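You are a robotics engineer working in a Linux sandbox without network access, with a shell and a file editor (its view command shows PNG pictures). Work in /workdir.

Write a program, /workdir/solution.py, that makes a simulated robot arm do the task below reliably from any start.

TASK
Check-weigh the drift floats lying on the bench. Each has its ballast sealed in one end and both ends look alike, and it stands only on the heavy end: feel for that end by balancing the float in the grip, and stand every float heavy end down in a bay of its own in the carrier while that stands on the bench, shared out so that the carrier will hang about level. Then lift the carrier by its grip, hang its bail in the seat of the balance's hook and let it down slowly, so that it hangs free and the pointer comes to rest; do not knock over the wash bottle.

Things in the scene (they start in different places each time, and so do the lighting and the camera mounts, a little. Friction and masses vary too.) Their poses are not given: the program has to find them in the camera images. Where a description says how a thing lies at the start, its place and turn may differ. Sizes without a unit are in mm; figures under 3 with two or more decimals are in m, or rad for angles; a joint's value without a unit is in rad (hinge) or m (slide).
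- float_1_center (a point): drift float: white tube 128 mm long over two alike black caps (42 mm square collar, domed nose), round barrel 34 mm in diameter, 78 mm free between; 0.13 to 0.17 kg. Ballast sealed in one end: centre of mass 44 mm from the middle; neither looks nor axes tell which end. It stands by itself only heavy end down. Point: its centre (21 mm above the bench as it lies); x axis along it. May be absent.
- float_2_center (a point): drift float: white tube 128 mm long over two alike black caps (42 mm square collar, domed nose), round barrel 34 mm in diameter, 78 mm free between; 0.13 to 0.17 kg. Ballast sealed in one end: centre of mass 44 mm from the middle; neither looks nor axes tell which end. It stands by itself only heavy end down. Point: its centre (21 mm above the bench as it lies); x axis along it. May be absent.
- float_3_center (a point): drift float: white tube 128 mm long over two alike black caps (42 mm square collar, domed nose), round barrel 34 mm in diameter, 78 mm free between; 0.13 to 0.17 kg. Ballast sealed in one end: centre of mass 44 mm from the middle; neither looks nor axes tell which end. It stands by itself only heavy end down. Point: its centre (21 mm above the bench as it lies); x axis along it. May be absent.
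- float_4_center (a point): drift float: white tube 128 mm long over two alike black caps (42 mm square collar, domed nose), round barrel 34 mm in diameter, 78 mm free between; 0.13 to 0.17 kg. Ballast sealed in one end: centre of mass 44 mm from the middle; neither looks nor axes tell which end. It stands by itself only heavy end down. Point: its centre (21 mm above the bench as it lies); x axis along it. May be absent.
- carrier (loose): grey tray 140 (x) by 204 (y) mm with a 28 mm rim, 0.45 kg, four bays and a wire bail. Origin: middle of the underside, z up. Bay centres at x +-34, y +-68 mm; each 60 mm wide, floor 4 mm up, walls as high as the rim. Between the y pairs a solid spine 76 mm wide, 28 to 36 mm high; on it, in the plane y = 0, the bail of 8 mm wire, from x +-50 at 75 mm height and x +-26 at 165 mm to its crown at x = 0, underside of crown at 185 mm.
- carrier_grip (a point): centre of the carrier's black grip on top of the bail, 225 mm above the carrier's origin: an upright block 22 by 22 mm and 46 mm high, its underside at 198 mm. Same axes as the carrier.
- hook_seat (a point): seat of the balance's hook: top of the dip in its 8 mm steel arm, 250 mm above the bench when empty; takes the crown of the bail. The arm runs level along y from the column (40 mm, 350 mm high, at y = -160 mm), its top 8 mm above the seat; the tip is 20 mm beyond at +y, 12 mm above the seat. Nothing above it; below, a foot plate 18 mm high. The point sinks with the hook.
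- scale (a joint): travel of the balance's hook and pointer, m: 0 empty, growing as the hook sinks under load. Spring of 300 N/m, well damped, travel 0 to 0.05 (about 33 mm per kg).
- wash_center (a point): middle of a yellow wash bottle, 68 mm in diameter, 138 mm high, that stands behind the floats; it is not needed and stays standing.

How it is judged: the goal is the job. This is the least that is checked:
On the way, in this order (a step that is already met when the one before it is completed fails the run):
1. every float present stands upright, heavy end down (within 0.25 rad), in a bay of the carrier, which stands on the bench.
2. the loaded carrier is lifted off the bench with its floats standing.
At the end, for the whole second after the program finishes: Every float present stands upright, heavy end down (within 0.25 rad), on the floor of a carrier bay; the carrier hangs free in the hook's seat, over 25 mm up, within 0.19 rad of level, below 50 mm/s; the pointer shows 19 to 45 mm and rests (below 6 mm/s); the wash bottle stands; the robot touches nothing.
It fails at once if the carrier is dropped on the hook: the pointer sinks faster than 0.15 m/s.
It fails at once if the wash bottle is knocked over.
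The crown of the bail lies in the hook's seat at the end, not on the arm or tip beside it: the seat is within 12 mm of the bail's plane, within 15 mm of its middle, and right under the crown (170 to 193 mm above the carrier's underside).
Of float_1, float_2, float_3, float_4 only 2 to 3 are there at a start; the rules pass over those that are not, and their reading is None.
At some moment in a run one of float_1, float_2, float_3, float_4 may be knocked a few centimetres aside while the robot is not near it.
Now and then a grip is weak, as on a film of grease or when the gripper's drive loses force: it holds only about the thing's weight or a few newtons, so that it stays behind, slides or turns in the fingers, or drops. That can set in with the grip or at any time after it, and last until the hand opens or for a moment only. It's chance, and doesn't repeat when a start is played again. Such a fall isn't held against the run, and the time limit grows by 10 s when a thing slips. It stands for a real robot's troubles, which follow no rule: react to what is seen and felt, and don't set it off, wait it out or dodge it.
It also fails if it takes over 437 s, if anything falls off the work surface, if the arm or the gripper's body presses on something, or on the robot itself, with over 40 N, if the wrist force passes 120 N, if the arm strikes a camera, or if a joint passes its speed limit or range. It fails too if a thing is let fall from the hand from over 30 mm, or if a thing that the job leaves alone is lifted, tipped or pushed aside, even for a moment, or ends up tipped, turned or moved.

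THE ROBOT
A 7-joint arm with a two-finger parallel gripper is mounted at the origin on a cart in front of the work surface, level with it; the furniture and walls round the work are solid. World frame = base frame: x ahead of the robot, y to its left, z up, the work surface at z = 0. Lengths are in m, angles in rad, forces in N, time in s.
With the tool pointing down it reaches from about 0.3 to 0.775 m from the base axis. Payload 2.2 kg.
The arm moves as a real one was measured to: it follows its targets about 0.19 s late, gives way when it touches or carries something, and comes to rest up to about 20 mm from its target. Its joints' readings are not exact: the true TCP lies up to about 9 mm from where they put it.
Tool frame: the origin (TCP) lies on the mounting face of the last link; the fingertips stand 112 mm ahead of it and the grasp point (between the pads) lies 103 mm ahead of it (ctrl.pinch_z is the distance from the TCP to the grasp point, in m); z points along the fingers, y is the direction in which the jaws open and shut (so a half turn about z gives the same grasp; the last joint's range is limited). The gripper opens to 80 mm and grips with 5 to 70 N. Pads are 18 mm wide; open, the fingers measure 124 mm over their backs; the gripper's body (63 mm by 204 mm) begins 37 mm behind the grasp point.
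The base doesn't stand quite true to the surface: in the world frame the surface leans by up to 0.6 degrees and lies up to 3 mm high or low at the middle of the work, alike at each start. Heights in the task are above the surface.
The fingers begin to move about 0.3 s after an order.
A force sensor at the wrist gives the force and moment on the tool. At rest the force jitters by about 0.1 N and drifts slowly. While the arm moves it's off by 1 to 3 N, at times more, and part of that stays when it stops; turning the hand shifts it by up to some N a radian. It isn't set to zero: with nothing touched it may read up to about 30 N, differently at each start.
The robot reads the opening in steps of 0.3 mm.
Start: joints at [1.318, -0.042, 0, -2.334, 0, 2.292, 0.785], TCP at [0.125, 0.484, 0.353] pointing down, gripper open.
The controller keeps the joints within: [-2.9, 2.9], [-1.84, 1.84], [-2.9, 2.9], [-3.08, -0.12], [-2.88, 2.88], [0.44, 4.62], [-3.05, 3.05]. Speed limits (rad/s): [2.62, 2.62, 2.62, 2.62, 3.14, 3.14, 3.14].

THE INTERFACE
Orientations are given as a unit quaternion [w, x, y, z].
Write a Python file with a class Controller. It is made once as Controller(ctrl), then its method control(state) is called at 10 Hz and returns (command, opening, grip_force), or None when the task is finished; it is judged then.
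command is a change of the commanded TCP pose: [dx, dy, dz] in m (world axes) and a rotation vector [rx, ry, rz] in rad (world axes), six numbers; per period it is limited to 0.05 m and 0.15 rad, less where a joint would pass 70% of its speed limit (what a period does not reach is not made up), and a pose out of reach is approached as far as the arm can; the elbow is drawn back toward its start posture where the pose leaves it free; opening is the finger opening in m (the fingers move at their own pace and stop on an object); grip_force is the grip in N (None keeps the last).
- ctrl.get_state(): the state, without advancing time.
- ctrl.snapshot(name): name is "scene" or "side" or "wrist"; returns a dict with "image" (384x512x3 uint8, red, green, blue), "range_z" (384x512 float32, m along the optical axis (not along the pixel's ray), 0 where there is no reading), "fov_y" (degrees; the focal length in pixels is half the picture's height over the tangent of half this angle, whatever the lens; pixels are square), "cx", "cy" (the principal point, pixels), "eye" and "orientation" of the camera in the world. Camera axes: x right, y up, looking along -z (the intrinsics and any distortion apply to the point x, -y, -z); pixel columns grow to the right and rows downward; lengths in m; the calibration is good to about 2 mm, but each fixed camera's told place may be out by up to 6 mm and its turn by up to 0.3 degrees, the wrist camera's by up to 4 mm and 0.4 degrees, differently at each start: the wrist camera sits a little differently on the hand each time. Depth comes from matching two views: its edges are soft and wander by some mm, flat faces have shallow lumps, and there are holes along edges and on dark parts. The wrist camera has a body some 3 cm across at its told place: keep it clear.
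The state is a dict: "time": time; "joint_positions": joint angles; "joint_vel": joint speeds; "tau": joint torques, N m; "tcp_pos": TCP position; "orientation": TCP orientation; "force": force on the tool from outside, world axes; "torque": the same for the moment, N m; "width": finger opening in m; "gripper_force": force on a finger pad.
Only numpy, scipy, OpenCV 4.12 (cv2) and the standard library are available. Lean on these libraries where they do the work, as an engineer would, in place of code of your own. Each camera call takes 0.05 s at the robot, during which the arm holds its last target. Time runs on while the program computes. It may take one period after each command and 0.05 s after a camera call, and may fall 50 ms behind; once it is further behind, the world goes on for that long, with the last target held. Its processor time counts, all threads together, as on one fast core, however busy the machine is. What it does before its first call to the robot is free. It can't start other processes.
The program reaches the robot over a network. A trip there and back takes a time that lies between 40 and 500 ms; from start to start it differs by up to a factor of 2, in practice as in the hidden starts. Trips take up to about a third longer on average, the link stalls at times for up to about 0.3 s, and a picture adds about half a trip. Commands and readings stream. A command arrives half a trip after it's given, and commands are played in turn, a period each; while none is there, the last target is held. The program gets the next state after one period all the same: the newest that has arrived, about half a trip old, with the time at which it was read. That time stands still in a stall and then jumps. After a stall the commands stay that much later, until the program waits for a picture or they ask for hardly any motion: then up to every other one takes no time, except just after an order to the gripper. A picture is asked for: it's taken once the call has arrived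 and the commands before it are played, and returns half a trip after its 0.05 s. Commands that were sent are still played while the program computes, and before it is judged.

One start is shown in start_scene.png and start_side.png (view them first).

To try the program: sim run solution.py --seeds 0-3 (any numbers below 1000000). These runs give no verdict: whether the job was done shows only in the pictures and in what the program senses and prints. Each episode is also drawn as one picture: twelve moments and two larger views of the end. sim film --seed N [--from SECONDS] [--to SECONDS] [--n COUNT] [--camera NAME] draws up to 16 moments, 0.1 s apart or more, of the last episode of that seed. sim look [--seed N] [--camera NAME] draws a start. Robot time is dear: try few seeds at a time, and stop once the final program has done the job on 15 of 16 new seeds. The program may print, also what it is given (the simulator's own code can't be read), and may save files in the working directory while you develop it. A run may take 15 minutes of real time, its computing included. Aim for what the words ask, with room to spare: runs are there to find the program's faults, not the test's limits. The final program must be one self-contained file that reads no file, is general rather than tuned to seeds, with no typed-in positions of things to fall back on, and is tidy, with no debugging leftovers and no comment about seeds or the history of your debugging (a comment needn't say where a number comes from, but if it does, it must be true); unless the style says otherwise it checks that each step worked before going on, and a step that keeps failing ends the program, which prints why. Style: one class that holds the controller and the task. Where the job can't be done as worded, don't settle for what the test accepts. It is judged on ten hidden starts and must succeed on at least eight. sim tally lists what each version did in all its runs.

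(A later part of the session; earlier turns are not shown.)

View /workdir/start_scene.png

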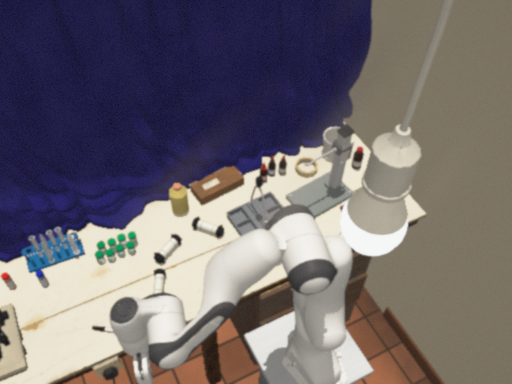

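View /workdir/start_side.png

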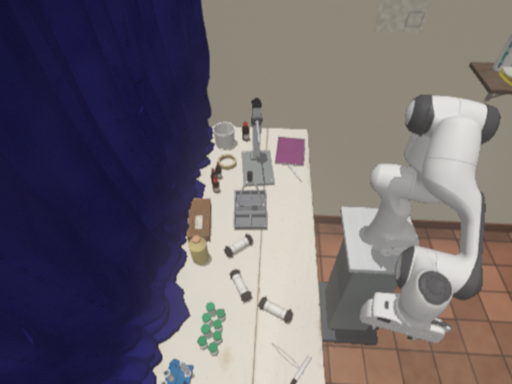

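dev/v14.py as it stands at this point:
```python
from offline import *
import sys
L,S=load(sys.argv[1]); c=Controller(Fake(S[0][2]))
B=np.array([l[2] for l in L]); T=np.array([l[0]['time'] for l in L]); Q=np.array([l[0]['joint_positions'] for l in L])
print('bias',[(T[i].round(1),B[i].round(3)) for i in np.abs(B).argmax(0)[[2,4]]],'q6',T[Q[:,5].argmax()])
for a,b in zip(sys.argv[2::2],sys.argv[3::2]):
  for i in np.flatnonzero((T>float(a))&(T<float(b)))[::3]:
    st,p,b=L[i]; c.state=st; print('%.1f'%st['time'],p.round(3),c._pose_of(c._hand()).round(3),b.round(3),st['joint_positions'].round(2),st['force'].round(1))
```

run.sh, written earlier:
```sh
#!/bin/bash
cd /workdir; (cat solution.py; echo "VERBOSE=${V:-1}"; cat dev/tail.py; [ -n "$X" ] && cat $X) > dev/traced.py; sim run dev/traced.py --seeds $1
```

```bash
cd /workdir && wc -l solution.py && sed -n 1,420p solution.py
```

```bash
cd /workdir && sed -n 420,820p solution.py
```

```bash
cd /workdir && sed -n '820,$p' solution.py
```

```bash
cd /workdir/dev && cat tail.py run.sh inj.py x1.py v14.py ed.py; python3 v14.py 22620 150 190 | head -150
```

```text
1217 solution.py
"""Check-weigh the drift floats.

Each float is lifted by its middle, and the moment at the wrist tells its heavy
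end. It is laid down light end outward, taken again with a leaning hand and
swung upright. That grip reaches the carrier's near bays; for a far bay the float
is first stood on the bench and taken from above by its collar. Last, the carrier
is hung on the balance. The bench is surveyed afresh after every step, so a slip
or a knock only leads to that step being done again.

A hand pose is [x, y, z, yaw, pitch, roll] of the grasp point. At zero angles the
fingers point down and the camera is on the +x side; pitch raises the camera.
"""
from types import SimpleNamespace

import cv2
import numpy as np
from scipy.optimize import least_squares
from scipy.spatial.transform import Rotation


class Controller:
    PERIOD = 0.1
    LAG = 0.9               # s until the answer to a command shows in the state
    DEADLINE = 432.0
    MAX_FAILURES = 8
    CONTACT_FORCE = 7.0     # a change of force beyond the sensor's error in slow moves
    ARM_STIFFNESS = 500.0   # N/m, vertically at the hand
    UP = np.array([0.0, 0.0, 1.0])

    # Floats; distances along a float count from its middle.
    FLOAT_HALF = 0.064
    LYING_HEIGHT = 0.021
    BARREL_HALF = 0.039
    BARREL_WIDTH = 0.034
    COLLAR_AT = 0.049
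    COLLAR_WIDTH = 0.042
    COLLAR_GRIP_AT = 0.047
    LEAN = 0.49             # pitch of the leaning grip on a lying float
    LEAN_GRIP_AT = 0.022
    FLOAT_FORCE = 50.0
    FLOAT_WEIGHT = 1.5

    # Carrier, in its own frame with x pointing away from the robot. The order of
    # the bays fills a diagonal first, which keeps the load balanced.
    BAYS = np.array([[0.034, 0.068, 0.004], [-0.034, -0.068, 0.004],
                     [-0.034, 0.068, 0.004], [0.034, -0.068, 0.004]])
    BAIL = np.array([[0.050, 0, 0.036], [0.050, 0, 0.075], [0.026, 0, 0.165],
                     [0.012, 0, 0.183], [0, 0, 0.189]])
    CROWN = np.array([0.0, 0.0, 0.185])
    GRIP = np.array([0.0, 0.0, 0.221])
    GRIP_TOP = 0.248
    GRIP_WIDTH = 0.022
    CARRIER_FORCE = 70.0
    CARRIER_WEIGHT = 4.4

    # Balance; the hook's centre line is given from its seat.
    HOOK = np.array([[0, 0.020, 0.008], [0, 0.006, -0.004], [0, -0.006, -0.004],
                     [0, -0.020, 0.004], [0, -0.105, 0.004]])
    SEAT_HEIGHT = 0.25
    OVER_SEAT = 0.027       # height of the crown over the seat while it passes the tip
    BEFORE_SEAT = 0.065     # where the crown is lined up, clear of the tip
    SPRING = 300.0

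    # ------------------------------------------------------------------ interface

    def __init__(self, ctrl):
        self.carrier_shell = self._shell(self._carrier_distance, [-0.08, -0.11, 0], [0.08, 0.11, 0.26])
        self.float_shell = self._shell(self._float_envelope, [-0.07, -0.04, -0.04], [0.07, 0.04, 0.04])
        self.ctrl = ctrl
        self.state = ctrl.get_state()
        self.sent = self._frame(self.state["tcp_pos"], self._matrix(self.state["orientation"]))
        self.pose = self._pose_of(self._hand())
        self.bias = np.zeros(6)     # added to the pose to make up for the joints' friction
        self.sag = 0.0              # added to its height to make up for the carrier's weight
        self.opening = 0.08
        self.grip_force = self.FLOAT_FORCE
        self.held = None            # the thing in the fingers: its kind and frame in the hand
        self.mount = None           # the told camera frame in the hand
        self.mount_error = np.zeros(3)
        self.bench = np.zeros(3)    # z = bench . (x, y, 1)
        self.clutter = np.empty((0, 3))
        self.carrier = self.carrier_home = self.hook = None
        self.cramped_bays = set()
        self.floats = []
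        self.float_count = 0
        self.task = self._task()

    def control(self, state):
        self.state = state
        if state["time"] > self.DEADLINE:
            self._say("giving up: time has run out")
            return None
        try:
            next(self.task)
        except StopIteration:
            return None
        command = self._difference(self._target(), self.sent)
        command /= max(1.0, np.linalg.norm(command[:3]) / 0.049, np.linalg.norm(command[3:]) / 0.149)
        self.sent = self._frame(self.sent.p + command[:3],
                                Rotation.from_rotvec(command[3:]).as_matrix() @ self.sent.R)
        return command, self.opening, self.grip_force

    def _say(self, text):
        print(f"[{self.state['time']:5.1f} s] {text}")

    # ----------------------------------------------------------------------- task

    def _task(self):
        """Do the next step that the bench calls for until the job is done."""
        self._calibrate(self.ctrl.snapshot("wrist"))
        failed = False
        for _ in range(self.MAX_FAILURES):
            try:
                if failed:
                    yield from self._recover()
                if not self.float_count:
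                    yield from self._first_survey()
                else:
                    yield from self._survey()
                while self._loose_floats():
                    if self._carrier_astray():
                        yield from self._lift_carrier()
                        yield from self._recover()
                    else:
                        yield from self._load_next_float()
                    yield from self._survey()
                if not self._hangs_in_seat():
                    yield from self._hang_carrier()
                yield from self._check_weighing()
                return
            except RuntimeError as error:
                self._say(f"step failed: {error}")
                failed = True
        self._say("giving up: the steps keep failing")

    def _loose_floats(self):
        return [f for f in self.floats if self._bay_of(f) is None]

    def _carrier_astray(self):
        """Whether a fall has left the carrier away from the place where it is loaded."""
        offset = self._relative(self.carrier_home, self.carrier)
        return np.linalg.norm(offset.p) > 0.05 or offset.R[0, 0] < 0.93 or offset.R[2, 2] < 0.995

    def _bay_of(self, item):
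        """Index of the bay in which a float stands, or None."""
        if self._is_upright(item):
            top = self._into(self.carrier, item.p + self.FLOAT_HALF * item.R[:, 0])
            for index, offset in enumerate(top - self.BAYS - 2 * self.FLOAT_HALF * self.UP):
                if np.hypot(*offset[:2]) < 0.028 and abs(offset[2]) < 0.008:
                    return index
        return None

    def _next_bay(self):
        """The free bay that balances the load best."""
        taken = {self._bay_of(f) for f in self.floats} - {None}
        moment = self.BAYS[list(taken), :2].sum(axis=0)
        free = [i for i in range(len(self.BAYS)) if i not in taken]
        return min(free, key=lambda i: (i in self.cramped_bays,
                                        round(np.linalg.norm(moment + self.BAYS[i, :2]), 4)))

    def _load_next_float(self):
        bay = self._next_bay()
        loose = self._loose_floats()
        item = min(loose, key=lambda f: (not self._is_upright(f), np.linalg.norm(f.p - self.carrier.p)))
        if not self._is_upright(item):
            item = yield from self._weigh(item)
            yield from self._raise_upright(item)
            if self.BAYS[bay, 0] < 0:
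                yield from self._insert(bay)
                return
            yield from self._set_down()
            item = yield from self._release(0.064)
            yield from self._withdraw()
        yield from self._take_by_collar(item, bay)
        yield from self._insert(bay)

    def _recover(self):
        """Put down whatever is still in the fingers and get clear of it."""
        yield from self._rest(watch_grip=False)
        if self.held:
            self.held.width = self.state["width"]
            if self.held.width < 0.015:
                self.held = None
        if self.held and self.held.kind == "carrier":
            yield from self._return_carrier()
        elif self.held:
            yield from self._move(self._raised(self.pose, np.clip(0.2 - self._height(self.pose), 0, 0.05)), 0.1)
            yield from self._check_float_in_hand()
            yield from self._set_down()
        yield from self._release(np.clip(self.state["width"] + 0.015, 0.06, 0.08))
        yield from self._withdraw()

    # ---------------------------------------------------------------- float steps

    def _weigh(self, item):
        """Feel for the heavy end, then lay the float down with its light end outward."""
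        item, grasp = yield from self._reach(item, self._middle_grasps, 0.06)
        hover = self.pose.copy()
        tare = yield from self._wrench()
        yield from self._grasp(item, grasp, self.BARREL_WIDTH)
        if self.held.R[0, 0] < 0:
            self._swap_ends()
        # The sensor's offset depends on the last motion, so come to the tare's pose from above.
        yield from self._move(self._raised(hover, 0.025), 0.1)
        yield from self._move(hover, 0.1)
        yield from self._rest()
        moment = self._ballast_moment((yield from self._wrench()) - tare)
        slope = self.held.R[2, 0]
        yield from self._check_float_in_hand()
        sunk = self.held.R[2, 0] - slope
        if abs(sunk) > 0.15:
            heavy_at_camera = sunk > 0
            self._say("the float has tipped toward its heavy end")
        elif 0.025 < abs(moment) < 0.14:
            heavy_at_camera = moment > 0
            self._say(f"ballast moment {moment:+.3f} N m")
        else:
            raise RuntimeError(f"the ballast moment is not clear: {moment:+.3f} N m")
        loaded = yield from self._set_down(turn=np.pi * heavy_at_camera)
        item = yield from self._release(0.06)
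        if (self._ballast_moment(loaded - (yield from self._wrench())) > 0) != heavy_at_camera:
            raise RuntimeError("the moment at the release contradicts the weighing")
        return item

    def _swap_ends(self):
        self.held.R = self.held.R @ np.diag([-1.0, -1.0, 1.0])

    def _ballast_moment(self, wrench):
        """Moment about the jaw axis; positive if the heavy end is on the camera's side."""
        return -wrench[3:] @ self._hand().R[:, 1]

    def _middle_grasps(self, item):
        """Grips on the middle of a float; the tilted ones are for when something is in the way."""
        axis = item.R[:, 0]
        grasps = []
        for yaw in self._reachable_yaws(np.arctan2(axis[1], axis[0]), np.pi, item.p):
            slope = np.arctan2(axis[2], np.hypot(*axis[:2])) * np.sign(axis[:2] @ [np.cos(yaw), np.sin(yaw)])
            twist = abs(yaw - self._azimuth(item.p) - 0.6)
            for pitch in (0.0, -0.25, 0.25):
                for roll in (0.0, -0.22, 0.22):
                    pose = np.r_[item.p, yaw, np.clip(0.6 * slope + pitch, -0.5, 0.5), roll]
                    grasps.append((pose, 0.001 * twist + 0.03 * (abs(pitch) + abs(roll))))
        return grasps

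    def _leaning_grasp(self, item):
        """Grip toward the light end, which lies outward, with the hand leaning over it."""
        axis = item.R[:, 0] * np.sign(item.R[:2, 0] @ item.p[:2])
        point = item.p + self.LEAN_GRIP_AT * axis + 0.002 * self.UP
        return np.r_[point, np.arctan2(axis[1], axis[0]), np.arcsin(axis[2]) - self.LEAN, 0.0]

    def _raise_upright(self, item):
        """Take a weighed float with a leaning hand and swing its light end up."""
        item, grasp = yield from self._reach(item, lambda f: [(self._leaning_grasp(f), 0.0)], 0.06)
        yield from self._grasp(item, grasp, self.BARREL_WIDTH)
        if self.held.R[0, 0] < 0:
            self._swap_ends()
        lifted = self._raised(grasp, 0.09)
        lifted[3] = self._azimuth(lifted)
        yield from self._move(lifted, 0.15)
        lifted[2] += 0.04
        lifted[4] = np.pi / 2 - self.LEAN
        yield from self._move(lifted)

    def _take_by_collar(self, item, bay):
        """Grip a standing float from above, on two flats of its upper collar."""
        def grasps(seen):
            point = seen.p + self.COLLAR_GRIP_AT * seen.R[:, 0]
            yaws = self._reachable_yaws(np.arctan2(seen.R[1, 1], seen.R[0, 1]), np.pi / 2, point)
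            return [(np.r_[point, yaw, pitch, 0.0], 0.004 * abs(yaw - outward)) for yaw in yaws]

        # At the bay the hand leans away from the bail, and further if the camera must pass under the hook.
        outward = self._bay_yaw(bay, from_above=True)
        seated = self._out_of(self.carrier, self.BAYS[bay]) + (self.FLOAT_HALF + self.COLLAR_GRIP_AT) * self.UP
        pitch = max((-0.12, -0.22, -0.32), key=lambda pitch: min(
            0.008, self._room_at_bay(np.r_[seated, outward, pitch, 0.0], self.COLLAR_WIDTH)))
        item, grasp = yield from self._reach(item, grasps, 0.07)
        yield from self._grasp(item, grasp, self.COLLAR_WIDTH)
        yield from self._move(self._raised(grasp, 0.05), 0.1)

    def _bay_yaw(self, bay, from_above):
        return self._pose_of(self.carrier, hand=False)[3] + from_above * np.sign(self.BAYS[bay, 1]) * np.pi / 2

    def _room_at_bay(self, seated, width):
        obstacles = self._obstacles()
        return min(self._gap(self._raised(seated, height), obstacles, width) for height in (0.0, 0.025, 0.05))

    def _resting_pitch(self):
        """The nearest pitch at which the held float lies level or stands upright."""
        level = np.arctan2(self.held.R[2, 0], self.held.R[0, 0])
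        return np.clip(level + np.pi / 2 * np.round((self.pose[4] - level) / (np.pi / 2)), -0.65, 1.15)

    def _bay_pose(self, bay):
        """Hand pose at which the held float stands on the floor of a bay."""
        pitch = self._resting_pitch()
        pose = np.r_[0, 0, 0, self._bay_yaw(bay, from_above=pitch < 0.3), pitch, 0]
        item = self._compose(self._frame_of(pose), self.held)
        if not self._is_upright(item) or 0.3 < pitch < 0.9:
            raise RuntimeError("the float sits askew in the fingers")
        pose[:3] = self._out_of(self.carrier, self.BAYS[bay]) - item.p + self.FLOAT_HALF * item.R[:, 0]
        if self._room_at_bay(pose, self.held.width) < -0.003:
            self.cramped_bays.add(bay)
            raise RuntimeError("there is no room for the hand at the bay")
        return pose

    def _insert(self, bay):
        """Stand the upright float in a bay."""
        front = self._raised(self._bay_pose(bay), 0.05)
        front[:3] -= np.clip(np.hypot(*front[:2]) - 0.48, 0.03, 0.07) * self.carrier.R[:, 0]
        yield from self._travel(front)
        for _ in range(3):
            view, _ = yield from self._check_float_in_hand()
            self.carrier = self._fit_carrier(view, self.carrier, level=True)
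            seated = self._bay_pose(bay)
            yield from self._move(self._raised(seated, 0.052), 0.08, guarded=True)
            yield from self._move(self._raised(seated, 0.036), 0.06, guarded=True)
            yield from self._settle()
            stopped = yield from self._touch_down(seated[2], 0.014)
            if stopped < 0.006:
                yield from self._release(self.held.width + 0.022)
                yield from self._withdraw()
                self._say(f"float set into bay {bay + 1}")
                return
            self._say(f"float stopped {1000 * stopped:.0f} mm above the bay's floor")
            yield from self._move(self._raised(seated, 0.06), 0.1)
        raise RuntimeError("the float does not go into its bay")

    def _check_float_in_hand(self):
        """Look at the held float and follow it if it has slipped; returns the view and whether it had."""
        view = yield from self._look()
        points = self._into(view.hand, view.xyz[view.smooth & (view.height > 0.008)])
        points = self._thin(points[(abs(points[:, 1]) < 0.024) & (np.linalg.norm(points, axis=1) < 0.13)], 0.003)
        # Between the pads it can turn about the jaw axis and slide.
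        seen, best_score = None, -np.inf
        for angle in np.linspace(-0.8, 0.8, 21):
            turn = self._frame(np.zeros(3), Rotation.from_euler("y", angle).as_matrix())
            for slide in np.linspace(-0.042, 0.042, 15):
                guess = self._compose(turn, self._frame(self.held.p + slide * self.held.R[:, 0], self.held.R))
                score = self._support(self._float_distance, points, guess, 0.002) - 300 * abs(slide)
                if score > best_score:
                    seen, best_score = guess, score
        near = points[abs(self._float_distance(self._into(seen, points))) < 0.005]
        if len(near) < 60:
            raise RuntimeError("the float is not where it was gripped")
        seen = self._fit(self._float_distance, near, seen, [0, 2, 4])
        turned = np.linalg.norm(np.cross(seen.R[:, 0], self.held.R[:, 0]))
        slipped = turned > 0.07 or np.linalg.norm(seen.p - self.held.p) > 0.005
        if slipped:
            self._say("the float has shifted in the fingers")
            self.held.p, self.held.R = seen.p, seen.R
        return view, slipped

    def _free_spot(self, turn):
        """The nearest roomy hand pose at which the held float rests on the bench.

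        If `turn` is given, it is the hand's yaw from the outward direction, and there
        must be room for the leaning grip as well.
        """
        regrasp = turn is not None
        if not regrasp:
            turn = np.pi * (self.pose[3] - self._azimuth(self.pose) > 2.2)
        pitch = self._resting_pitch()
        obstacles = self._obstacles()
        best, best_score = None, -np.inf
        spots = [(radius * np.cos(azimuth), radius * np.sin(azimuth))
                 for radius in np.linspace(0.5 if pitch > 0.7 else 0.46, 0.58, 5)
                 for azimuth in np.linspace(-0.2, 0.72, 17)]
        for xy in sorted(spots, key=lambda xy: np.linalg.norm(xy - self.pose[:2])):
            penalty = 0.04 * np.linalg.norm(xy - self.pose[:2])
            if best_score > 0.03 - penalty:
                break
            pose = np.r_[xy, 0.0, self._azimuth(xy) + turn, pitch, self.pose[5]]
            item = self._compose(self._frame_of(pose), self.held)
            rise = abs(item.R[2, 0])
            pose[2] = max(self.FLOAT_HALF * rise, self.LYING_HEIGHT + 0.04 * rise) - self._height(item.p)
            item.p[2] += pose[2]
            gap = self._gap(pose, obstacles)
            if regrasp:
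                gap = min(gap, self._gap(self._leaning_grasp(item), obstacles, 0.06))
            if min(gap, 0.03) - penalty > best_score:
                best, best_score = pose, min(gap, 0.03) - penalty
        if best_score < -0.01:
            raise RuntimeError("there is no free spot on the bench")
        return best

    def _set_down(self, turn=None):
        """Lower the held float onto a free spot; returns the wrench just before it lands."""
        for _ in range(3):
            spot = self._free_spot(turn)
            yield from self._travel(self._raised(spot, 0.05))
            _, slipped = yield from self._check_float_in_hand()
            if slipped:
                continue
            yield from self._move(self._raised(spot, 0.018), 0.06, guarded=True)
            yield from self._settle(0.005)
            loaded = yield from self._wrench()
            if (yield from self._touch_down(spot[2], 0.014)) < 0.01:
                return loaded
            self.clutter = np.vstack([self.clutter, np.r_[spot[:2], 0.015]])
        raise RuntimeError("the float does not come down on the bench")

    # -------------------------------------------------------------- carrier steps

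    def _crown_from_seat(self, carrier):
        return self._into(self.hook, self._out_of(carrier, self.CROWN))

    def _hangs_in_seat(self):
        x, y, z = self._crown_from_seat(self.carrier)
        return abs(x) < 0.010 and abs(y) < 0.009 and -0.05 < z < -0.012

    def _on_hook(self, carrier):
        x, y, z = self._crown_from_seat(carrier)
        return abs(x) < 0.03 and -0.12 < y < 0.028 and z > -0.055

    def _hook_pose(self, y, z):
        """Hand pose that holds the carrier level with its crown at (y, z) from the seat."""
        crown = self._out_of(self.hook, [0.0, y, z])
        return self._pose_holding(self._frame(crown - self.CROWN, self.hook.R))

    def _pose_holding(self, carrier):
        turn = carrier.R @ self.held.R.T
```

```text
        turn = carrier.R @ self.held.R.T
        return self._pose_of(self._frame(carrier.p - turn @ self.held.p, turn))

    def _grip_grasp(self):
        """Hand pose on the carrier's grip; turned or higher if the hook is in the way."""
        grasps = []
        for turn, turn_cost in ((0.0, 0.0), (np.pi / 2, 0.008)):
            hand = self.carrier.R @ Rotation.from_euler("ZX", [turn, np.pi]).as_matrix()
            for higher in (0.0, 0.012):
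                point = self._out_of(self.carrier, self.GRIP + higher * self.UP)
                grasps.append((self._pose_of(self._frame(point, hand)), turn_cost + 0.7 * higher))
        return self._best_grasp(grasps, self._obstacles(carrier=False), 0.06)

    def _lift_carrier(self):
        """Lift the carrier by its grip, off the bench or the hook; returns the force reading before."""
        self.opening = 0.06
        yield from self._travel(self._raised(self._grip_grasp(), 0.08))
        self.carrier = self._fit_carrier((yield from self._look()), self.carrier)
        grasp = self._grip_grasp()
        yield from self._move(self._raised(grasp, 0.045), 0.1)
        yield from self._settle(0.004)
        tare = (yield from self._wrench())[2]
        yield from self._grasp(self.carrier, grasp, self.GRIP_WIDTH, "carrier")
        weight = self.CARRIER_WEIGHT + self.FLOAT_WEIGHT * self.float_count
        for self.sag in np.linspace(0, weight / self.ARM_STIFFNESS, 6):
            yield from self._tick()
        if self._on_hook(self.carrier):
            yield from self._move(self._hook_pose(self._crown_from_seat(self.carrier)[1], self.OVER_SEAT), 0.04)
        else:
            yield from self._move(self._raised(grasp, 0.05), 0.06)
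        yield from self._check_carrier_in_hand()
        return tare

    def _hang_carrier(self):
        """Thread the bail over the hook's tip and let the carrier down into the seat."""
        threaded = self._on_hook(self.carrier)
        if not threaded:
            # Seen from where the hand will be, the hook's place is free of the arm's errors.
            above = self.hook.p + (self.OVER_SEAT + 0.07) * self.UP
            yield from self._travel(np.r_[above, self._pose_of(self.hook, hand=False)[3], 0.0, 0.0])
            self.hook = self._fit_hook((yield from self._look()), self.hook)
        tare = yield from self._lift_carrier()
        for _ in range(3):
            yield from self._move(self._hook_pose(0.0 if threaded else self.BEFORE_SEAT, self.OVER_SEAT), 0.1)
            yield from self._settle(0.004)
            if not (yield from self._check_carrier_in_hand()):
                break
        else:
            raise RuntimeError("the carrier keeps slipping")
        weight = tare - (yield from self._wrench())[2]
        if weight < self.CARRIER_WEIGHT:
            raise RuntimeError(f"the carrier weighs only {weight:.1f} N in the hand")
        yield from self._move(self._hook_pose(0.0, self.OVER_SEAT), 0.04, guarded=True)
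        yield from self._check_carrier_in_hand()
        yield from self._move(self._hook_pose(0.0, 0.012), 0.03)
        yield from self._settle(0.003)
        yield from self._let_down(tare, weight)

    def _check_carrier_in_hand(self):
        """Bring the carrier's frame in the hand up to date; True if it had shifted."""
        view = yield from self._look()
        points = self._thin(view.xyz[view.smooth & (view.height > 0.007)], 0.006)
        carrier = self._compose(view.hand, self.held)
        guesses = (self._frame(carrier.p - slide * self.UP, carrier.R) for slide in np.arange(0, 0.04, 0.004))
        seen = max(guesses, key=lambda guess: self._support(self._carrier_distance, points, guess, 0.003))
        seen = self._relative(view.hand, self._fit_carrier(view, seen))
        shift = np.linalg.norm(self._out_of(seen, self.CROWN) - self._out_of(self.held, self.CROWN))
        self.held.p, self.held.R = seen.p, seen.R
        if self._into(seen, np.zeros(3))[2] > self.GRIP_TOP - 0.006:
            raise RuntimeError("the carrier's grip is sliding out of the fingers")
        return shift > 0.003

    def _let_down(self, tare, weight):
        """Hand the carrier's weight over to the spring, then let go."""
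        give = 1 / self.SPRING + 1 / self.ARM_STIFFNESS
        empty = self._hook_pose(0.0, 0.0)[2]
        goal = empty - 0.85 * weight * give
        for _ in range(4):
            while self.pose[2] > goal and tare - self.state["force"][2] > -1.5:
                self.pose[2] = max(goal, self.pose[2] - 0.018 * self.PERIOD)
                yield from self._tick(trim=True)
            yield from self._rest()
            load = tare - (yield from self._wrench())[2]
            goal = self.pose[2] - load * give
            if load < 0.4 or goal < empty - 1.5 * weight * give:
                break
        if load > 1.0:
            raise RuntimeError("the hook does not take the carrier's weight")
        self.carrier = self._compose(self._hand(), self.held)
        self.held = None
        # Opened slowly, the fingers let the carrier find its level without swinging.
        for self.opening in np.arange(self.GRIP_WIDTH - 0.002, self.GRIP_WIDTH + 0.016, 0.0006):
            yield from self._tick()
        yield from self._release(0.06)
        yield from self._move(self._raised(self.pose, 0.08), 0.08)

    def _return_carrier(self):
        """Take the held carrier back to where it stood."""
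        if self._on_hook(self._compose(self._hand(), self.held)):
            yield from self._move(self._hook_pose(0.0, self.OVER_SEAT), 0.04)
            yield from self._move(self._hook_pose(self.BEFORE_SEAT, self.OVER_SEAT), 0.04)
        spot = self._pose_holding(self.carrier_home)
        yield from self._move(self._raised(spot, 0.05), 0.1)
        yield from self._move(self._raised(spot, 0.025), 0.05)
        yield from self._settle(0.005)
        yield from self._touch_down(spot[2], 0.04, threshold=5.0)
        self.carrier = self._compose(self._hand(), self.held)

    def _check_weighing(self):
        """Watch the hanging carrier until it rests, and read the balance."""
        over = self._out_of(self.hook, [-0.05, 0.01, 0.14])
        yield from self._travel(np.r_[over, self._pose_of(self.hook, hand=False)[3], 0.3, 0.0])
        places = []
        while len(places) < 25:
            view = yield from self._look()
            self.carrier = self._fit_carrier(view, self.carrier)
            places.append(self.carrier.p)
            if len(places) >= 4 and np.ptp(places[-4:], axis=0).max() < 0.004:
                break
        else:
            raise RuntimeError("the carrier does not come to rest")
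        bays = {self._bay_of(f) for f in self._find_floats(view)} - {None}
        tilt = np.arccos(self.carrier.R[2, 2])
        if not self._hangs_in_seat() or tilt > 0.17 or len(bays) < self.float_count:
            raise RuntimeError("the carrier does not hang as it should")
        travel = -self._crown_from_seat(self.carrier)[2]
        self._say(f"done: {len(bays)} floats, hook down by {1000 * travel:.0f} mm, tilt {tilt:.2f} rad")

    # ------------------------------------------------------------------- gripping

    def _best_grasp(self, grasps, obstacles, opening):
        """Of (pose, cost) pairs, the pose with the best mix of room and low cost."""
        gaps = [min(0.02, self._gap(pose, obstacles, opening)) for pose, _ in grasps]
        best = np.argmax([gap - cost for gap, (_, cost) in zip(gaps, grasps)])
        if gaps[best] < -0.002:
            raise RuntimeError("there is no room for the hand")
        return grasps[best][0]

    def _reach(self, item, grasps, opening):
        """Look at a float from close by and hover over it; returns it and the grasp."""
        self.opening = opening
        for _ in range(3):
            grasp = self._best_grasp(grasps(item), self._obstacles(without=item), opening)
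            yield from self._travel(self._raised(grasp, 0.10))
            seen = self._update_floats(self._find_floats((yield from self._look())))
            if not any(f is item for f in seen):
                raise RuntimeError("the float is no longer where it was")
            again = self._best_grasp(grasps(item), self._obstacles(without=item), opening)
            if np.linalg.norm(again[:3] - grasp[:3]) < 0.025 and np.abs(again[3:] - grasp[3:]).max() < 0.4:
                yield from self._move(self._raised(again, 0.034), 0.12)
                yield from self._settle(0.004)
                return item, again
        raise RuntimeError("the float does not keep its place")

    def _grasp(self, item, grasp, width, kind="float"):
        yield from self._move(grasp, 0.05, guarded=True)
        yield from self._settle()
        self.grip_force = self.FLOAT_FORCE if kind == "float" else self.CARRIER_FORCE
        opening = self.opening
        for _ in range(3):
            self.opening = 0.0
            yield from self._wait_for_fingers()
            if not width - 0.004 < self.state["width"] < width + 0.007:
                raise RuntimeError(f"the fingers closed to {1000 * self.state['width']:.0f} mm on the {kind}")
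            if self.state["gripper_force"] > 0.5 * self.grip_force:
                break
            self._say(f"the fingers press with only {self.state['gripper_force']:.0f} N")
            yield from self._release(opening)
        else:
            raise RuntimeError("the grip stays weak")
        self.held = self._relative(self._hand(), item)
        self.held.kind, self.held.width = kind, self.state["width"]
        if kind == "float":
            # The jaws centre the float and square it to themselves.
            axis = self.held.R[:, 0] * [1, 0, 1] / np.hypot(*self.held.R[[0, 2], 0])
            self.held.p[1], self.held.R = 0.0, np.c_[axis, [0, 1, 0], np.cross(axis, [0, 1, 0])]
        self.floats = [f for f in self.floats if f is not item]

    def _release(self, opening):
        """Open the fingers; returns the frame of what they held."""
        item = None
        if self.held:
            item = self._compose(self._hand(), self.held)
            if self.held.kind == "float":
                self.floats.append(item)
        self.held = None
        self.pose, self.sag = self._raised(self.pose, self.sag), 0.0
        self.opening = opening
        yield from self._wait_for_fingers()
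        if self.state["width"] < opening - 0.005:
            raise RuntimeError("the fingers do not open")
        return item

    def _wait_for_fingers(self):
        yield from self._wait(self.LAG + 0.2)
        for _ in range(15):
            width = self.state["width"]
            yield from self._wait(0.15)
            if abs(self.state["width"] - width) < 0.0005:
                return

    def _withdraw(self):
        """Back the open hand out along its fingers and stand it up again."""
        pose = self.pose.copy()
        leaning = pose[4] > 0.35 and abs(pose[3] - self._azimuth(pose)) < 1.2
        pose[:3] -= (0.06 if leaning else 0.045) * self._frame_of(pose).R[:, 2]
        pose[4] = min(pose[4], 0.92)
        yield from self._move(pose, 0.1)
        if leaning:
            # The wrist passes its stretched posture calmly only in the plane of the arm.
            pose[2:4] = 0.3, self._azimuth(pose)
            yield from self._travel(pose)
        if abs(pose[4]) > 0.35:
            pose[2], pose[4] = max(pose[2], 0.18), 0.15
            yield from self._travel(pose)

    # --------------------------------------------------------------------- motion

    def _hand(self):
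        turn = self._matrix(self.state["orientation"])
        return self._frame(self.state["tcp_pos"] + self.ctrl.pinch_z * turn[:, 2], turn)

    def _target(self):
        """The TCP frame to command for the present pose."""
        turn = Rotation.from_rotvec(self.bias[3:]).as_matrix() @ self._frame_of(self.pose).R
        return self._frame(self.pose[:3] + self.bias[:3] + self.sag * self.UP - self.ctrl.pinch_z * turn[:, 2], turn)

    def _error(self):
        return self._difference(self._frame_of(self.pose), self._hand())

    def _correct(self, error):
        self.bias += error
        if np.linalg.norm(self.bias[3:]) > 0.06:
            # More than friction explains: the robot has cut a command short, so `sent` is wrong.
            biased = self._target()
            self.bias[:] = 0.0
            plain = self._target()
            self.sent = self._frame(self.sent.p + plain.p - biased.p, self.sent.R @ biased.R.T @ plain.R)

    def _miss(self):
        error = self._error()
        return max(np.linalg.norm(error[:3]), 0.15 * np.linalg.norm(error[3:]))

    def _tick(self, trim=False, watch_grip=True):
        """Let one period pass; `trim` steers out all errors but the height's."""
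        if trim:
            self.bias += 0.06 * self._error() * [1, 1, 0, 1, 1, 1]
        yield
        if watch_grip and self.held and abs(self.state["width"] - self.held.width) > 0.0025:
            raise RuntimeError(f"the {self.held.kind} has slipped")

    def _wait(self, seconds, watch_grip=True):
        end = self.state["time"] + seconds
        while self.state["time"] < end:
            yield from self._tick(watch_grip=watch_grip)

    def _rest(self, watch_grip=True):
        yield from self._wait(self.LAG - 0.2, watch_grip)
        for _ in range(10):
            place = self._hand().p
            yield from self._wait(0.15, watch_grip)
            if np.linalg.norm(self._hand().p - place) < 0.0006:
                return

    def _settle(self, tolerance=0.0025):
        """Shift the command until the hand rests at its pose, unless something holds it back."""
        force = self.state["force"]
        for _ in range(5):
            yield from self._rest()
            if np.linalg.norm(self.state["force"] - force) > self.CONTACT_FORCE:
                self.pose = self._raised(self.pose, 0.015)
                raise RuntimeError("the hand has met something")
            if self._miss() < tolerance:
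                return
            self._correct(self._error())
        if self._miss() > 0.008:
            raise RuntimeError("the hand does not reach its pose")

    def _wrench(self):
        readings = []
        for _ in range(5):
            readings.append(np.r_[self.state["force"], self.state["torque"]])
            yield from self._tick()
        return np.mean(readings, axis=0)

    def _move(self, goal, speed=0.25, guarded=False):
        """Move in a straight line; if guarded, go back again when something is in the way."""
        start, force = self.pose.copy(), self.state["force"]
        span = goal - start
        seconds = max(np.linalg.norm(span[:3]) / speed, np.linalg.norm(span[3:] * [1, 1.5, 1.5]) / 0.9)
        steps = int((seconds + min(0.5, 3 * seconds)) / self.PERIOD) + 1
        rates = np.minimum(np.minimum(np.arange(steps), np.arange(steps)[::-1]) + 1, 6)
        for share in np.cumsum(rates) / rates.sum():
            self.pose = start + share * span
            yield from self._tick()
            if guarded and np.linalg.norm(self.state["force"] - force) > self.CONTACT_FORCE:
                yield from self._move(start, 0.1)
                raise RuntimeError("the hand has met something")

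    def _paths(self, start, goal):
        """Corners of possible paths: straight, then ever higher, then by way of the robot's side."""
        yield [start, goal]
        inward = lambda pose, by: pose * np.r_[[1 - by / np.hypot(*pose[:2])] * 2, np.ones(4)]
        for back, ahead in ((0.0, 0.0), (0.06, 0.0), (0.0, 0.06)):
            ends = inward(start, back), inward(goal, ahead)
            for height in np.arange(max(start[2], goal[2]), 0.52, 0.04):
                tops = [self._raised(end, height - end[2]) for end in ends]
                yield [start, ends[0], *tops, ends[1], goal]

    def _travel(self, goal):
        """Move to a pose by the first path that keeps clear of everything."""
        obstacles = self._obstacles()
        room = min(0.03, self._gap(self.pose, obstacles), self._gap(goal, obstacles)) - 0.004
        for corners in self._paths(self.pose.copy(), goal):
            poses = (a + share * (b - a) for a, b in zip(corners, corners[1:])
                     for share in np.linspace(0, 1, int(np.linalg.norm((b - a) * [50, 50, 50, 6, 6, 6])) + 2)[1:])
            if all(self._gap(pose, obstacles) >= room for pose in poses):
                for corner in corners[1:]:
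                    if np.abs(corner - self.pose).max() > 1e-6:
                        yield from self._move(corner, 0.2 if self.held else 0.3)
                return
        raise RuntimeError("there is no free path")

    def _touch_down(self, expected, beyond, threshold=2.0):
        """Lower the hand until its load meets a support; returns the height over `expected`."""
        free = (yield from self._wrench())[2]
        pressing = 0
        while self._hand().p[2] > expected - beyond and self.pose[2] > expected - beyond - 0.02:
            speed = 0.018 if self.pose[2] > expected + 0.002 else 0.008
            self.pose[2] -= speed * self.PERIOD
            yield from self._tick(trim=True)
            pressing = pressing + 1 if self.state["force"][2] - free > threshold else 0
            if pressing == 2:
                self.pose[2] = max(self.pose[2], self._hand().p[2] - threshold / self.ARM_STIFFNESS)
                return self._hand().p[2] - expected
        raise RuntimeError("the load has met no support")

    def _reachable_yaws(self, yaw, step, place):
        """The yaws, whole steps from the given one, that keep the last joint within its range."""
        middle = self._azimuth(place) + np.pi / 4
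        return [y for y in yaw + step * np.arange(-4, 5) if abs(y - middle) < 2.55]

    # ------------------------------------------------------------------ clearance

    def _obstacles(self, without=None, carrier=True):
        points = [self.clutter]
        if carrier and self.carrier:
            points.append(self._out_of(self.carrier, self.carrier_shell))
        points += [self._out_of(f, self.float_shell) for f in self.floats if f is not without]
        return np.vstack(points)

    def _gap(self, pose, obstacles, opening=None):
        """Distance from the hand, wrist and held float to the nearest obstacle, up to 0.1 m."""
        hand = self._frame_of(pose)
        near = obstacles[np.abs(obstacles - (hand.p - 0.08 * hand.R[:, 2])).max(axis=1) < 0.24]
        if not len(near):
            return 0.1
        points = self._into(hand, near)
        mirrored = np.c_[points[:, 0], np.abs(points[:, 1]), points[:, 2]]
        jaw = (opening or (self.held.width if self.held else self.opening)) / 2
        across = np.cross(self.UP, hand.p) / np.hypot(*hand.p[:2])
        wrist = hand.p - 0.21 * hand.R[:, 2] + 0.088 * np.cross(across, hand.R[:, 2])
        gaps = [self._box_distance(points, [0, 0, -0.085], [0.032, 0.102, 0.048]),                # body
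                self._box_distance(points, [0.066, 0, -0.083], [0.036, 0.02, 0.02]),              # camera
                self._box_distance(mirrored, [0, jaw + 0.012, -0.024], [0.011, 0.012, 0.014]),    # fingers
                self._box_distance(mirrored, [0, jaw + 0.007, 0], [0.009, 0.007, 0.009]),         # pads
                self._wire_distance(points, np.array([[0, 0, -0.13], [0, 0, -0.24]])) - 0.052,    # last links
                self._wire_distance(near, wrist + np.outer([-0.05, 0.05], across)) - 0.06]
        if self.held and self.held.kind == "float":
            gaps.append(self._float_envelope(self._into(self.held, points)))
        return min(0.1, min(gap.min() for gap in gaps))

    # -------------------------------------------------------------------- surveys

    def _overview(self, azimuth, radius, height=0.43):
        yield from self._travel(np.r_[radius * np.cos(azimuth), radius * np.sin(azimuth), height, azimuth, 0.3, 0.0])
        return (yield from self._look())

    def _first_survey(self):
        """Find the floats, the carrier and the hook, and map all that is to be left alone."""
        views = []
        for azimuth, radius, height in ((0.55, 0.51, 0.45), (-0.02, 0.55, 0.47), (-0.56, 0.62, 0.49)):
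            views.append((yield from self._overview(azimuth, radius, height)))
        self.carrier = self.carrier_home = self._find_carrier(views[1])
        self.hook = self._find_hook(views[2])
        sightings = [item for view in views for item in self._find_floats(view)]
        self.floats = self._distinct(sightings, 0.07)
        if len(self.floats) < 2:
            raise RuntimeError("fewer than two floats are in sight")
        self.float_count = len(self.floats)
        self._map_clutter(views)
        self._strike_from_clutter(sightings)
        self._say(f"found {self.float_count} floats, the carrier and the hook")

    def _survey(self):
        """Find the carrier and all floats again."""
        self.opening = 0.08
        view = yield from self._overview(self._azimuth(self.carrier.p), np.hypot(*self.carrier.p[:2]) - 0.055)
        self.carrier = self._find_carrier(view)
        self.floats = self._find_floats(view)
        for azimuth, radius, height in ((0.5, 0.51, 0.43), (0.1, 0.6, 0.5), (-0.5, 0.55, 0.5), (0.8, 0.62, 0.5)):
```

```text
        for azimuth, radius, height in ((0.5, 0.51, 0.43), (0.1, 0.6, 0.5), (-0.5, 0.55, 0.5), (0.8, 0.62, 0.5)):
            view = yield from self._overview(azimuth, radius, height)
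            self.floats = self._distinct(self.floats + self._find_floats(view), 0.035)
            if len(self.floats) >= self.float_count:
                self._strike_from_clutter(self.floats)
                return
        raise RuntimeError("a float is missing")

    @staticmethod
    def _distinct(items, apart):
        kept = []
        for item in items:
            if all(np.linalg.norm(item.p - other.p) > apart for other in kept):
                kept.append(item)
        return kept

    def _update_floats(self, seen):
        """Move the known floats to where they were just seen; returns those that were."""
        pairs = sorted(((new, old) for new in seen for old in self.floats),
                       key=lambda pair: np.linalg.norm(pair[0].p - pair[1].p))
        matched = set()
        for new, old in pairs:
            if np.linalg.norm(new.p - old.p) < 0.08 and not matched & {id(new), id(old)}:
                old.p, old.R = new.p, new.R
                matched |= {id(new), id(old)}
        return [f for f in self.floats if id(f) in matched]

    def _map_clutter(self, views):
        points = np.vstack([v.xyz[v.smooth & (v.height > 0.008)] for v in views])
        keep = self._box_distance(self._into(self.carrier, points), [0, 0, 0.13], [0.07, 0.102, 0.13]) > 0.012
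        points = self._thin(points[keep & (points[:, 0] > 0.25) & (points[:, 2] < 0.45)], 0.008, least=3)
        # What is seen from above is solid below, except for the arm of the hook.
        solid = points[self._wire_distance(self._into(self.hook, points), self.HOOK) > 0.03]
        below = np.vstack([solid - depth * self.UP for depth in np.arange(0.02, 0.4, 0.02)])
        self.clutter = np.vstack([points, self._thin(below[below[:, 2] > 0.01], 0.016)])

    def _strike_from_clutter(self, floats):
        for item in floats:
            self.clutter = self.clutter[self._float_envelope(self._into(item, self.clutter)) > 0.014]

    # --------------------------------------------------------------------- vision

    def _look(self):
        yield from self._wait(0.3)
        view = self._view(self.ctrl.snapshot("wrist"))
        yield from self._tick()
        error = self._difference(self._frame_of(self.pose), view.hand)
        if np.linalg.norm(error[3:]) > 0.07:
            self._correct(error)
        return view

    def _unproject(self, shot):
        """The camera's told frame, its focal length, and every pixel's point in that frame."""
        depth = shot["range_z"]
        rows, columns = np.indices(depth.shape, dtype=np.float32)
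        focal = depth.shape[0] / 2 / np.tan(np.radians(shot["fov_y"]) / 2)
        points = np.dstack([(columns - shot["cx"]) / focal * depth, (shot["cy"] - rows) / focal * depth, -depth])
        return self._frame(shot["eye"], self._matrix(shot["orientation"])), focal, points

    def _view(self, shot):
        """Turn a wrist picture into world points, with masks of the kinds of pixel."""
        depth = shot["range_z"]
        camera, focal, points = self._unproject(shot)
        turn = camera.R @ self.mount.R.T
        hand = self._frame(camera.p - turn @ self.mount.p, turn)
        camera.p = camera.p - turn @ self.mount_error
        xyz = self._out_of(camera, points)

        x, y, z = np.moveaxis(self._into(hand, xyz), -1, 0)
        jaw = self.state["width"] / 2
        fingers = (depth > 0) & (abs(x) < 0.018) & (z < 0.013) & (abs(y) > jaw - 0.002) & (abs(y) < jaw + 0.03)
        fingers = cv2.dilate(fingers.astype(np.uint8), np.ones((11, 11))) > 0
        valid = (depth > 0) & ~fingers
        kernel = np.ones((3, 3))
        step = cv2.dilate(depth, kernel) - cv2.erode(np.where(depth > 0, depth, np.inf), kernel)
        smooth = valid & (step < 0.003 + 0.016 * depth)
        self._fit_bench(xyz[::4, ::4][smooth[::4, ::4]])
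        height = self._height(xyz)

        value = shot["image"].max(axis=2)
        on_bench = value[valid & (abs(height) < 0.004)]
        lit = max(125, np.percentile(on_bench, 85)) if len(on_bench) > 500 else 170
        dark = value < 0.39 * lit
        pale = ~dark & (shot["image"].min(axis=2) > 0.65 * value)
        return SimpleNamespace(camera=camera, hand=hand, focal=focal, centre=np.array([shot["cx"], shot["cy"]]),
                               depth=depth, xyz=xyz, height=height, fingers=fingers, valid=valid,
                               smooth=smooth, dark=dark, pale=pale)

    def _calibrate(self, shot):
        """With the arm at rest, find the error in the camera's told place from the open fingers."""
        depth = shot["range_z"]
        camera, _, points = self._unproject(shot)
        self.mount = self._relative(self._hand(), camera)
        inside = cv2.erode(((depth > 0) & (depth < 0.14)).astype(np.uint8), np.ones((3, 3))) > 0
        x, y, z = self._out_of(self.mount, points[inside]).T
        if (y < 0).sum() < 300 or (y > 0).sum() < 300:
            return
        middle = (np.percentile(y[y < 0], 98) + np.percentile(y[y > 0], 2)) / 2
        tip = np.percentile(z, 98)
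        flank = np.median(x[(z > tip - 0.013) & (z < tip - 0.003) & (abs(y - middle) > 0.045)])
        self.mount_error = np.clip([flank - 0.0085, middle, tip - 0.0065], -0.004, 0.004)

    def _fit_bench(self, points):
        rows = np.c_[points[:, :2], np.ones(len(points))]
        plane = self.bench
        for band in (0.015, 0.006, 0.003, 0.002):
            near = (abs(points[:, 2] - rows @ plane) < band) & (points[:, 0] > 0.25)
            if near.sum() < 500:
                return
            plane = np.linalg.lstsq(rows[near], points[near, 2], rcond=None)[0]
        if np.hypot(*plane[:2]) < 0.04:
            self.bench = plane

    def _height(self, points):
        return points[..., 2] - points[..., :2] @ self.bench[:2] - self.bench[2]

    def _blobs(self, view, mask, least_area):
        """The points of each connected part of a mask that covers at least the given area."""
        count, labels, stats, _ = cv2.connectedComponentsWithStats(mask.astype(np.uint8))
        for label in np.flatnonzero(stats[1:count, cv2.CC_STAT_AREA] > 30) + 1:
            part = labels == label
            if np.sum((view.depth[part] / view.focal) ** 2) > least_area:
                yield view.xyz[part]

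    def _is_upright(self, item):
        return item.R[2, 0] > 0.94

    def _find_floats(self, view):
        """Frames of the floats in a picture, x along the float and never downward."""
        mask = view.smooth & (view.height > 0.024) & (view.height < 0.23)
        mask &= (np.hypot(view.xyz[..., 0], view.xyz[..., 1]) < 0.8) & (view.xyz[..., 0] > 0.25)
        mask[mask] = self._carrier_distance(self._into(self.carrier, view.xyz[mask])) > 0.006
        found = []
        for points in self._blobs(view, mask & (view.dark | view.pale) & (view.height > 0.104), 4e-4):
            found.append(self._fit_standing_float(view, points))
        for points in self._blobs(view, mask & view.pale, 5e-4):
            middle = points.mean(axis=0)
            axis = np.linalg.eigh(np.cov(points.T))[1][:, 2]
            if 0.04 < np.ptp(points @ axis) < 0.11:
                away = (middle - view.camera.p) / np.linalg.norm(middle - view.camera.p)
                item = self._fit_float(view, self._frame_along(middle + 0.013 * away, axis))
                if item and self._agreement(view, item) > 0.75:
                    found.append(self._rested(item))
        return self._distinct(filter(None, found), 0.03)

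    def _rested(self, item):
        """Use the bench for the height and slope of a float that lies on it."""
        axis = item.R[:, 0]
        if abs(axis[2]) < 0.1 and abs(self._height(item.p) - self.LYING_HEIGHT) < 0.005:
            item.p[2] += self.LYING_HEIGHT - self._height(item.p)
            axis = np.r_[axis[:2], axis[:2] @ self.bench[:2]]
        return self._frame_along(item.p, axis * np.copysign(1, axis[2]))

    def _fit_float(self, view, item):
        """Fit a float to its barrel's depth, and lengthwise to where black meets white."""
        near = view.smooth & (view.height > 0.008) & (view.dark | view.pale)
        near[near] = np.linalg.norm(view.xyz[near] - item.p, axis=1) < 0.11
        points, dark = view.xyz[near], view.dark[near]
        shifts = np.arange(-0.03, 0.0301, 0.0005)
        for band in (0.012, 0.005):
            local = self._into(item, points)
            tube = abs(np.hypot(local[:, 1], local[:, 2]) - self.BARREL_WIDTH / 2) < band
            barrel = points[tube & ~dark & (abs(local[:, 0]) < self.BARREL_HALF)]
            if len(barrel) < 60:
                return None
            item = self._fit(lambda p: np.hypot(p[:, 1], p[:, 2]) - self.BARREL_WIDTH / 2,
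                             barrel, item, [1, 2, 4, 5])
            stride = tube.sum() // 3000 + 1
            along = abs(self._into(item, points[tube][::stride])[:, 0] - shifts[:, None])
            fits = np.where(dark[tube][::stride], (along > self.BARREL_HALF) & (along < 0.067),
                            along < self.BARREL_HALF).sum(axis=1)
            best = shifts[fits >= 0.995 * fits.max()]
            item.p = item.p + best.mean() * item.R[:, 0]
        return item

    def _agreement(self, view, item):
        """Share of the points along a float that look as they should; 0 if too few show."""
        along = np.array([-57, -50, -43, -32, -16, -8, 0, 8, 16, 32, 43, 50, 57]) / 1000
        cap = abs(along) > self.BARREL_HALF
        eye = self._into(item, view.camera.p) * [0, 1, 1]
        surface = np.outer(along, [1, 0, 0]) + 0.0175 * eye / np.linalg.norm(eye)
        x, y, z = self._into(view.camera, self._out_of(item, surface)).T
        pixels = np.rint(view.centre + view.focal * np.c_[x / -z, y / z]).astype(int)
        inside = (pixels >= 0).all(axis=1) & (pixels < view.depth.shape[::-1]).all(axis=1)
        at = tuple((pixels * inside[:, None]).T[::-1])
        behind = np.where(view.depth[at] > 0, view.depth[at] + z, 0.0)
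        shown = inside & ~view.fingers[at] & (behind > -0.015)
        right = np.where(cap, view.dark[at], view.pale[at]) & (abs(behind) < 0.01)
        if (shown & cap).sum() < 3 or (shown & ~cap).sum() < 4:
            return 0.0
        return min(right[shown & ~cap].mean(), right[shown & cap].mean() + 0.3)

    def _fit_standing_float(self, view, cap):
        """A standing float from the points of its upper cap; its y axis faces a collar flat."""
        top = np.percentile(cap[:, 2], 95)
        size = np.ptp(cap[:, :2], axis=0)
        if size.min() < 0.025 or size.max() > 0.075:
            return None
        middle = cap[cap[:, 2] > top - 0.006].mean(axis=0)
        item = self._frame_along(np.r_[middle[:2], top - self.FLOAT_HALF], self.UP)
        around = view.smooth & (abs(view.xyz[..., 2] - top + 0.012) < 0.018)
        around[around] = np.linalg.norm(view.xyz[around, :2] - item.p[:2], axis=1) < 0.032
        points = view.xyz[around]
        if view.dark[around].mean() < 0.3:
            return None

        def turned(angle):
            return self._frame(item.p, Rotation.from_euler("z", angle).as_matrix() @ item.R)

        def misfit(frame):
            return np.minimum(abs(self._float_distance(self._into(frame, points))), 0.004).mean()

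        item = min((self._fit(self._float_distance, points, turned(angle), [0, 1, 2, 3])
                    for angle in (0.0, np.pi / 6, np.pi / 3)), key=misfit)
        return item if misfit(item) < 0.002 and self._height(item.p) > 0.055 else None

    def _find_carrier(self, view):
        """Find the carrier by the top of its grip, and its turn and tilt by the tray below."""
        tray = self._thin(view.xyz[view.smooth & (view.height > 0.021) & (view.height < 0.1)], 0.006)
        high = view.smooth & (view.height > 0.22) & (view.height < 0.34)
        if self.hook:
            local = self._into(self.hook, view.xyz[high])
            high[high] = self._box_distance(local, [0, -0.1, -0.02], [0.004, 0.124, 0.032]) > 0.006
        tilts = Rotation.from_rotvec([[0, 0, 0], [0.14, 0, 0], [-0.14, 0, 0], [0, 0.14, 0], [0, -0.14, 0]])
        turns = [turn for yaw in np.arange(-1.5, 1.6, 0.1)
                 for turn in (Rotation.from_euler("z", yaw) * tilts).as_matrix()]
        best, best_score = None, 0
        for points in self._blobs(view, high, 1e-4):
            top = points[points[:, 2] > np.percentile(points[:, 2], 90) - 0.008]
            if np.ptp(top[:, :2], axis=0).max() > 0.045:
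                continue
            top = top.mean(axis=0)
            near = tray[np.linalg.norm(tray[:, :2] - top[:2], axis=1) < 0.16]
            for turn in turns:
                frame = self._frame(top - (self.GRIP_TOP - 0.002) * turn[:, 2], turn)
                score = self._support(self._carrier_distance, near, frame, 0.004)
                if score > best_score:
                    best, best_score = frame, score
        if best_score < 100:
            raise RuntimeError("the carrier is not in sight")
        return self._fit_carrier(view, best)

    def _fit_carrier(self, view, carrier, level=False):
        """Refine the carrier's frame; `level` keeps its tilt as it is."""
        points = view.xyz[view.smooth & (view.height > 0.007)]
        points = self._thin(points[np.linalg.norm(points - self._out_of(carrier, [0, 0, 0.1]), axis=1) < 0.19], 0.004)
        for band in (0.016, 0.008, 0.004):
            near = points[abs(self._carrier_distance(self._into(carrier, points))) < band]
            if len(near) < 250:
                raise RuntimeError("the carrier is not where it was expected")
            carrier = self._fit(self._carrier_distance, near, carrier, [0, 1, 2, 5] if level else list(range(6)),
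                                scale=band / 4)
        return carrier

    def _find_hook(self, view):
        """Find the hook as a thin level arm that points away from a tall column."""
        apart = np.linalg.norm(view.xyz[..., :2] - self.carrier.p[:2], axis=2) > 0.08
        mask = view.valid & apart & (abs(view.height - self.SEAT_HEIGHT) < 0.018) & (view.xyz[..., 0] < 0.75)
        points = self._thin(view.xyz[mask], 0.003)
        tall = view.xyz[view.smooth & (view.height > 0.27) & (view.xyz[..., 0] < 0.75)]
        if len(tall) < 50:
            raise RuntimeError("the balance is not in sight")
        column = np.median(tall, axis=0)
        reach = np.linalg.norm(points[:, :2] - column[:2], axis=1)
        arm = points[(reach > 0.07) & (reach < 0.22)]
        if len(arm) < 30:
            raise RuntimeError("the hook is not in sight")
        dx, dy, x, y = cv2.fitLine(arm[:, :2].astype(np.float32), cv2.DIST_WELSCH, 0.003, 0.001, 0.001).ravel()
        along = np.array([dx, dy, 0.0]) * np.sign(dx * (x - column[0]) + dy * (y - column[1]))
        level = self.bench @ [x, y, 1] + self.SEAT_HEIGHT
        line = self._frame([x, y, level], np.c_[np.cross(along, self.UP), along, self.UP])
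        local = self._into(line, arm)
        tip = np.percentile(local[abs(local[:, 0]) < 0.006, 1], 99)
        return self._fit_hook(view, self._frame(line.p + (tip - 0.022) * along, line.R))

    def _fit_hook(self, view, hook):
        """Refine the hook's frame from points moved along their rays to the middle of the wire."""
        points = view.xyz[view.smooth & (abs(view.height - self.SEAT_HEIGHT) < 0.03)]
        rays = points - view.camera.p
        points = points + 0.003 * rays / np.linalg.norm(rays, axis=1, keepdims=True)
        for band in (0.02, 0.007):
            local = self._into(hook, points)
            near = points[(self._wire_distance(local, self.HOOK) < band) & (local[:, 1] > -0.1)]
            if len(near) < 60:
                raise RuntimeError("the hook is not where it was expected")
            hook = self._fit(lambda p: np.hypot(self._wire_distance(p, self.HOOK), 0.001), near, hook,
                             [0, 1, 2, 5], scale=0.004)
        return hook

    def _support(self, distance, points, frame, band):
        """How many of the points lie on the surface of a shape."""
        return np.sum(abs(distance(self._into(frame, points))) < band)

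    def _fit(self, distance, points, frame, free, scale=0.001):
        """Move a frame along its `free` axes (3 shifts, 3 turns) until the shape meets the points."""
        def moved(values):
            change = np.zeros(6)
            change[free] = values
            return self._compose(frame, self._frame(change[:3], Rotation.from_rotvec(20 * change[3:]).as_matrix()))

        points = points[::len(points) // 1200 + 1]
        result = least_squares(lambda values: distance(self._into(moved(values), points)), np.zeros(len(free)),
                               loss="cauchy", f_scale=scale, x_scale=0.005, ftol=1e-4, max_nfev=25)
        return moved(result.x)

    # --------------------------------------------------------------------- shapes

    def _carrier_distance(self, points):
        quarter = np.c_[np.abs(points[:, :2]), points[:, 2]]
        tray = np.maximum(self._box_distance(quarter, [0, 0, 0.014], [0.07, 0.102, 0.014]),
                          -self._box_distance(quarter, [0.034, 0.068, 0.054], [0.03, 0.03, 0.05]))
        return np.min([tray, self._box_distance(quarter, [0, 0, 0.018], [0.064, 0.014, 0.018]),
                       self._box_distance(quarter, [0, 0, 0.225], [0.011, 0.011, 0.023]),
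                       self._wire_distance(quarter, self.BAIL) - 0.004], axis=0)

    def _float_distance(self, points):
        x, y, z = np.abs(points).T
        radial = np.hypot(y, z)
        tube = np.maximum(radial - np.where(x < self.BARREL_HALF, 0.017, 0.0185),
                          x - self.FLOAT_HALF + np.minimum(radial, 0.0185) ** 2 / 0.116)
        collar = self._box_distance(np.c_[x, y, z], [self.COLLAR_AT, 0, 0], [0, 0.017, 0.017]) - 0.004
        return np.minimum(tube, collar)

    def _float_envelope(self, points):
        radial = np.hypot(points[:, 1], points[:, 2])
        return self._box_distance(np.c_[points[:, 0], radial], [0, 0], [self.FLOAT_HALF, 0.023])

    @staticmethod
    def _box_distance(points, centre, half):
        outside = np.abs(points - centre) - half
        return np.linalg.norm(np.maximum(outside, 0), axis=1) + np.minimum(outside.max(axis=1), 0)

    @staticmethod
    def _wire_distance(points, corners):
        distances = []
        for a, b in zip(corners, corners[1:]):
            share = np.clip((points - a) @ (b - a) / ((b - a) @ (b - a)), 0, 1)
            distances.append(np.linalg.norm(points - a - np.outer(share, b - a), axis=1))
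        return np.min(distances, axis=0)

    def _shell(self, distance, low, high):
        """Points on the surface of a shape."""
        grid = np.stack(np.meshgrid(*(np.arange(a, b, 0.003) for a, b in zip(low, high))), axis=-1).reshape(-1, 3)
        return self._thin(grid[abs(distance(grid)) < 0.0016], 0.01)

    @staticmethod
    def _thin(points, cell, least=1):
        """One point from each cube of the given size that holds at least `least` of them."""
        keys = np.floor(points / cell).astype(np.int64) @ [1 << 40, 1 << 20, 1]
        _, first, counts = np.unique(keys, return_index=True, return_counts=True)
        return points[first[counts >= least]]

    # --------------------------------------------------------------------- frames

    @staticmethod
    def _frame(p, R):
        return SimpleNamespace(p=np.array(p, dtype=float), R=R)

    @staticmethod
    def _matrix(quaternion):
        return Rotation.from_quat(np.roll(quaternion, -1)).as_matrix()

    @staticmethod
    def _out_of(frame, points):
        return np.asarray(points) @ frame.R.T + frame.p

    @staticmethod
    def _into(frame, points):
        return (points - frame.p) @ frame.R

    @staticmethod
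    def _azimuth(place):
        return np.arctan2(place[1], place[0])

    @staticmethod
    def _raised(pose, height):
        return pose + [0, 0, height, 0, 0, 0]

    @staticmethod
    def _difference(goal, frame):
        return np.r_[goal.p - frame.p, Rotation.from_matrix(goal.R @ frame.R.T).as_rotvec()]

    def _compose(self, outer, inner):
        return self._frame(self._out_of(outer, inner.p), outer.R @ inner.R)

    def _relative(self, outer, frame):
        return self._frame(self._into(outer, frame.p), outer.R.T @ frame.R)

    def _frame_along(self, origin, axis):
        return self._frame(origin, Rotation.align_vectors([axis], [[1, 0, 0]])[0].as_matrix())

    def _frame_of(self, pose):
        return self._frame(pose[:3], Rotation.from_euler("ZYX", [pose[3], -pose[4], pose[5] + np.pi]).as_matrix())

    def _pose_of(self, frame, hand=True):
        turn = frame.R @ np.diag([1.0, -1.0, -1.0]) if hand else frame.R
        yaw, pitch, roll = Rotation.from_matrix(turn).as_euler("ZYX")
        return np.r_[frame.p, yaw, -pitch, roll]
```

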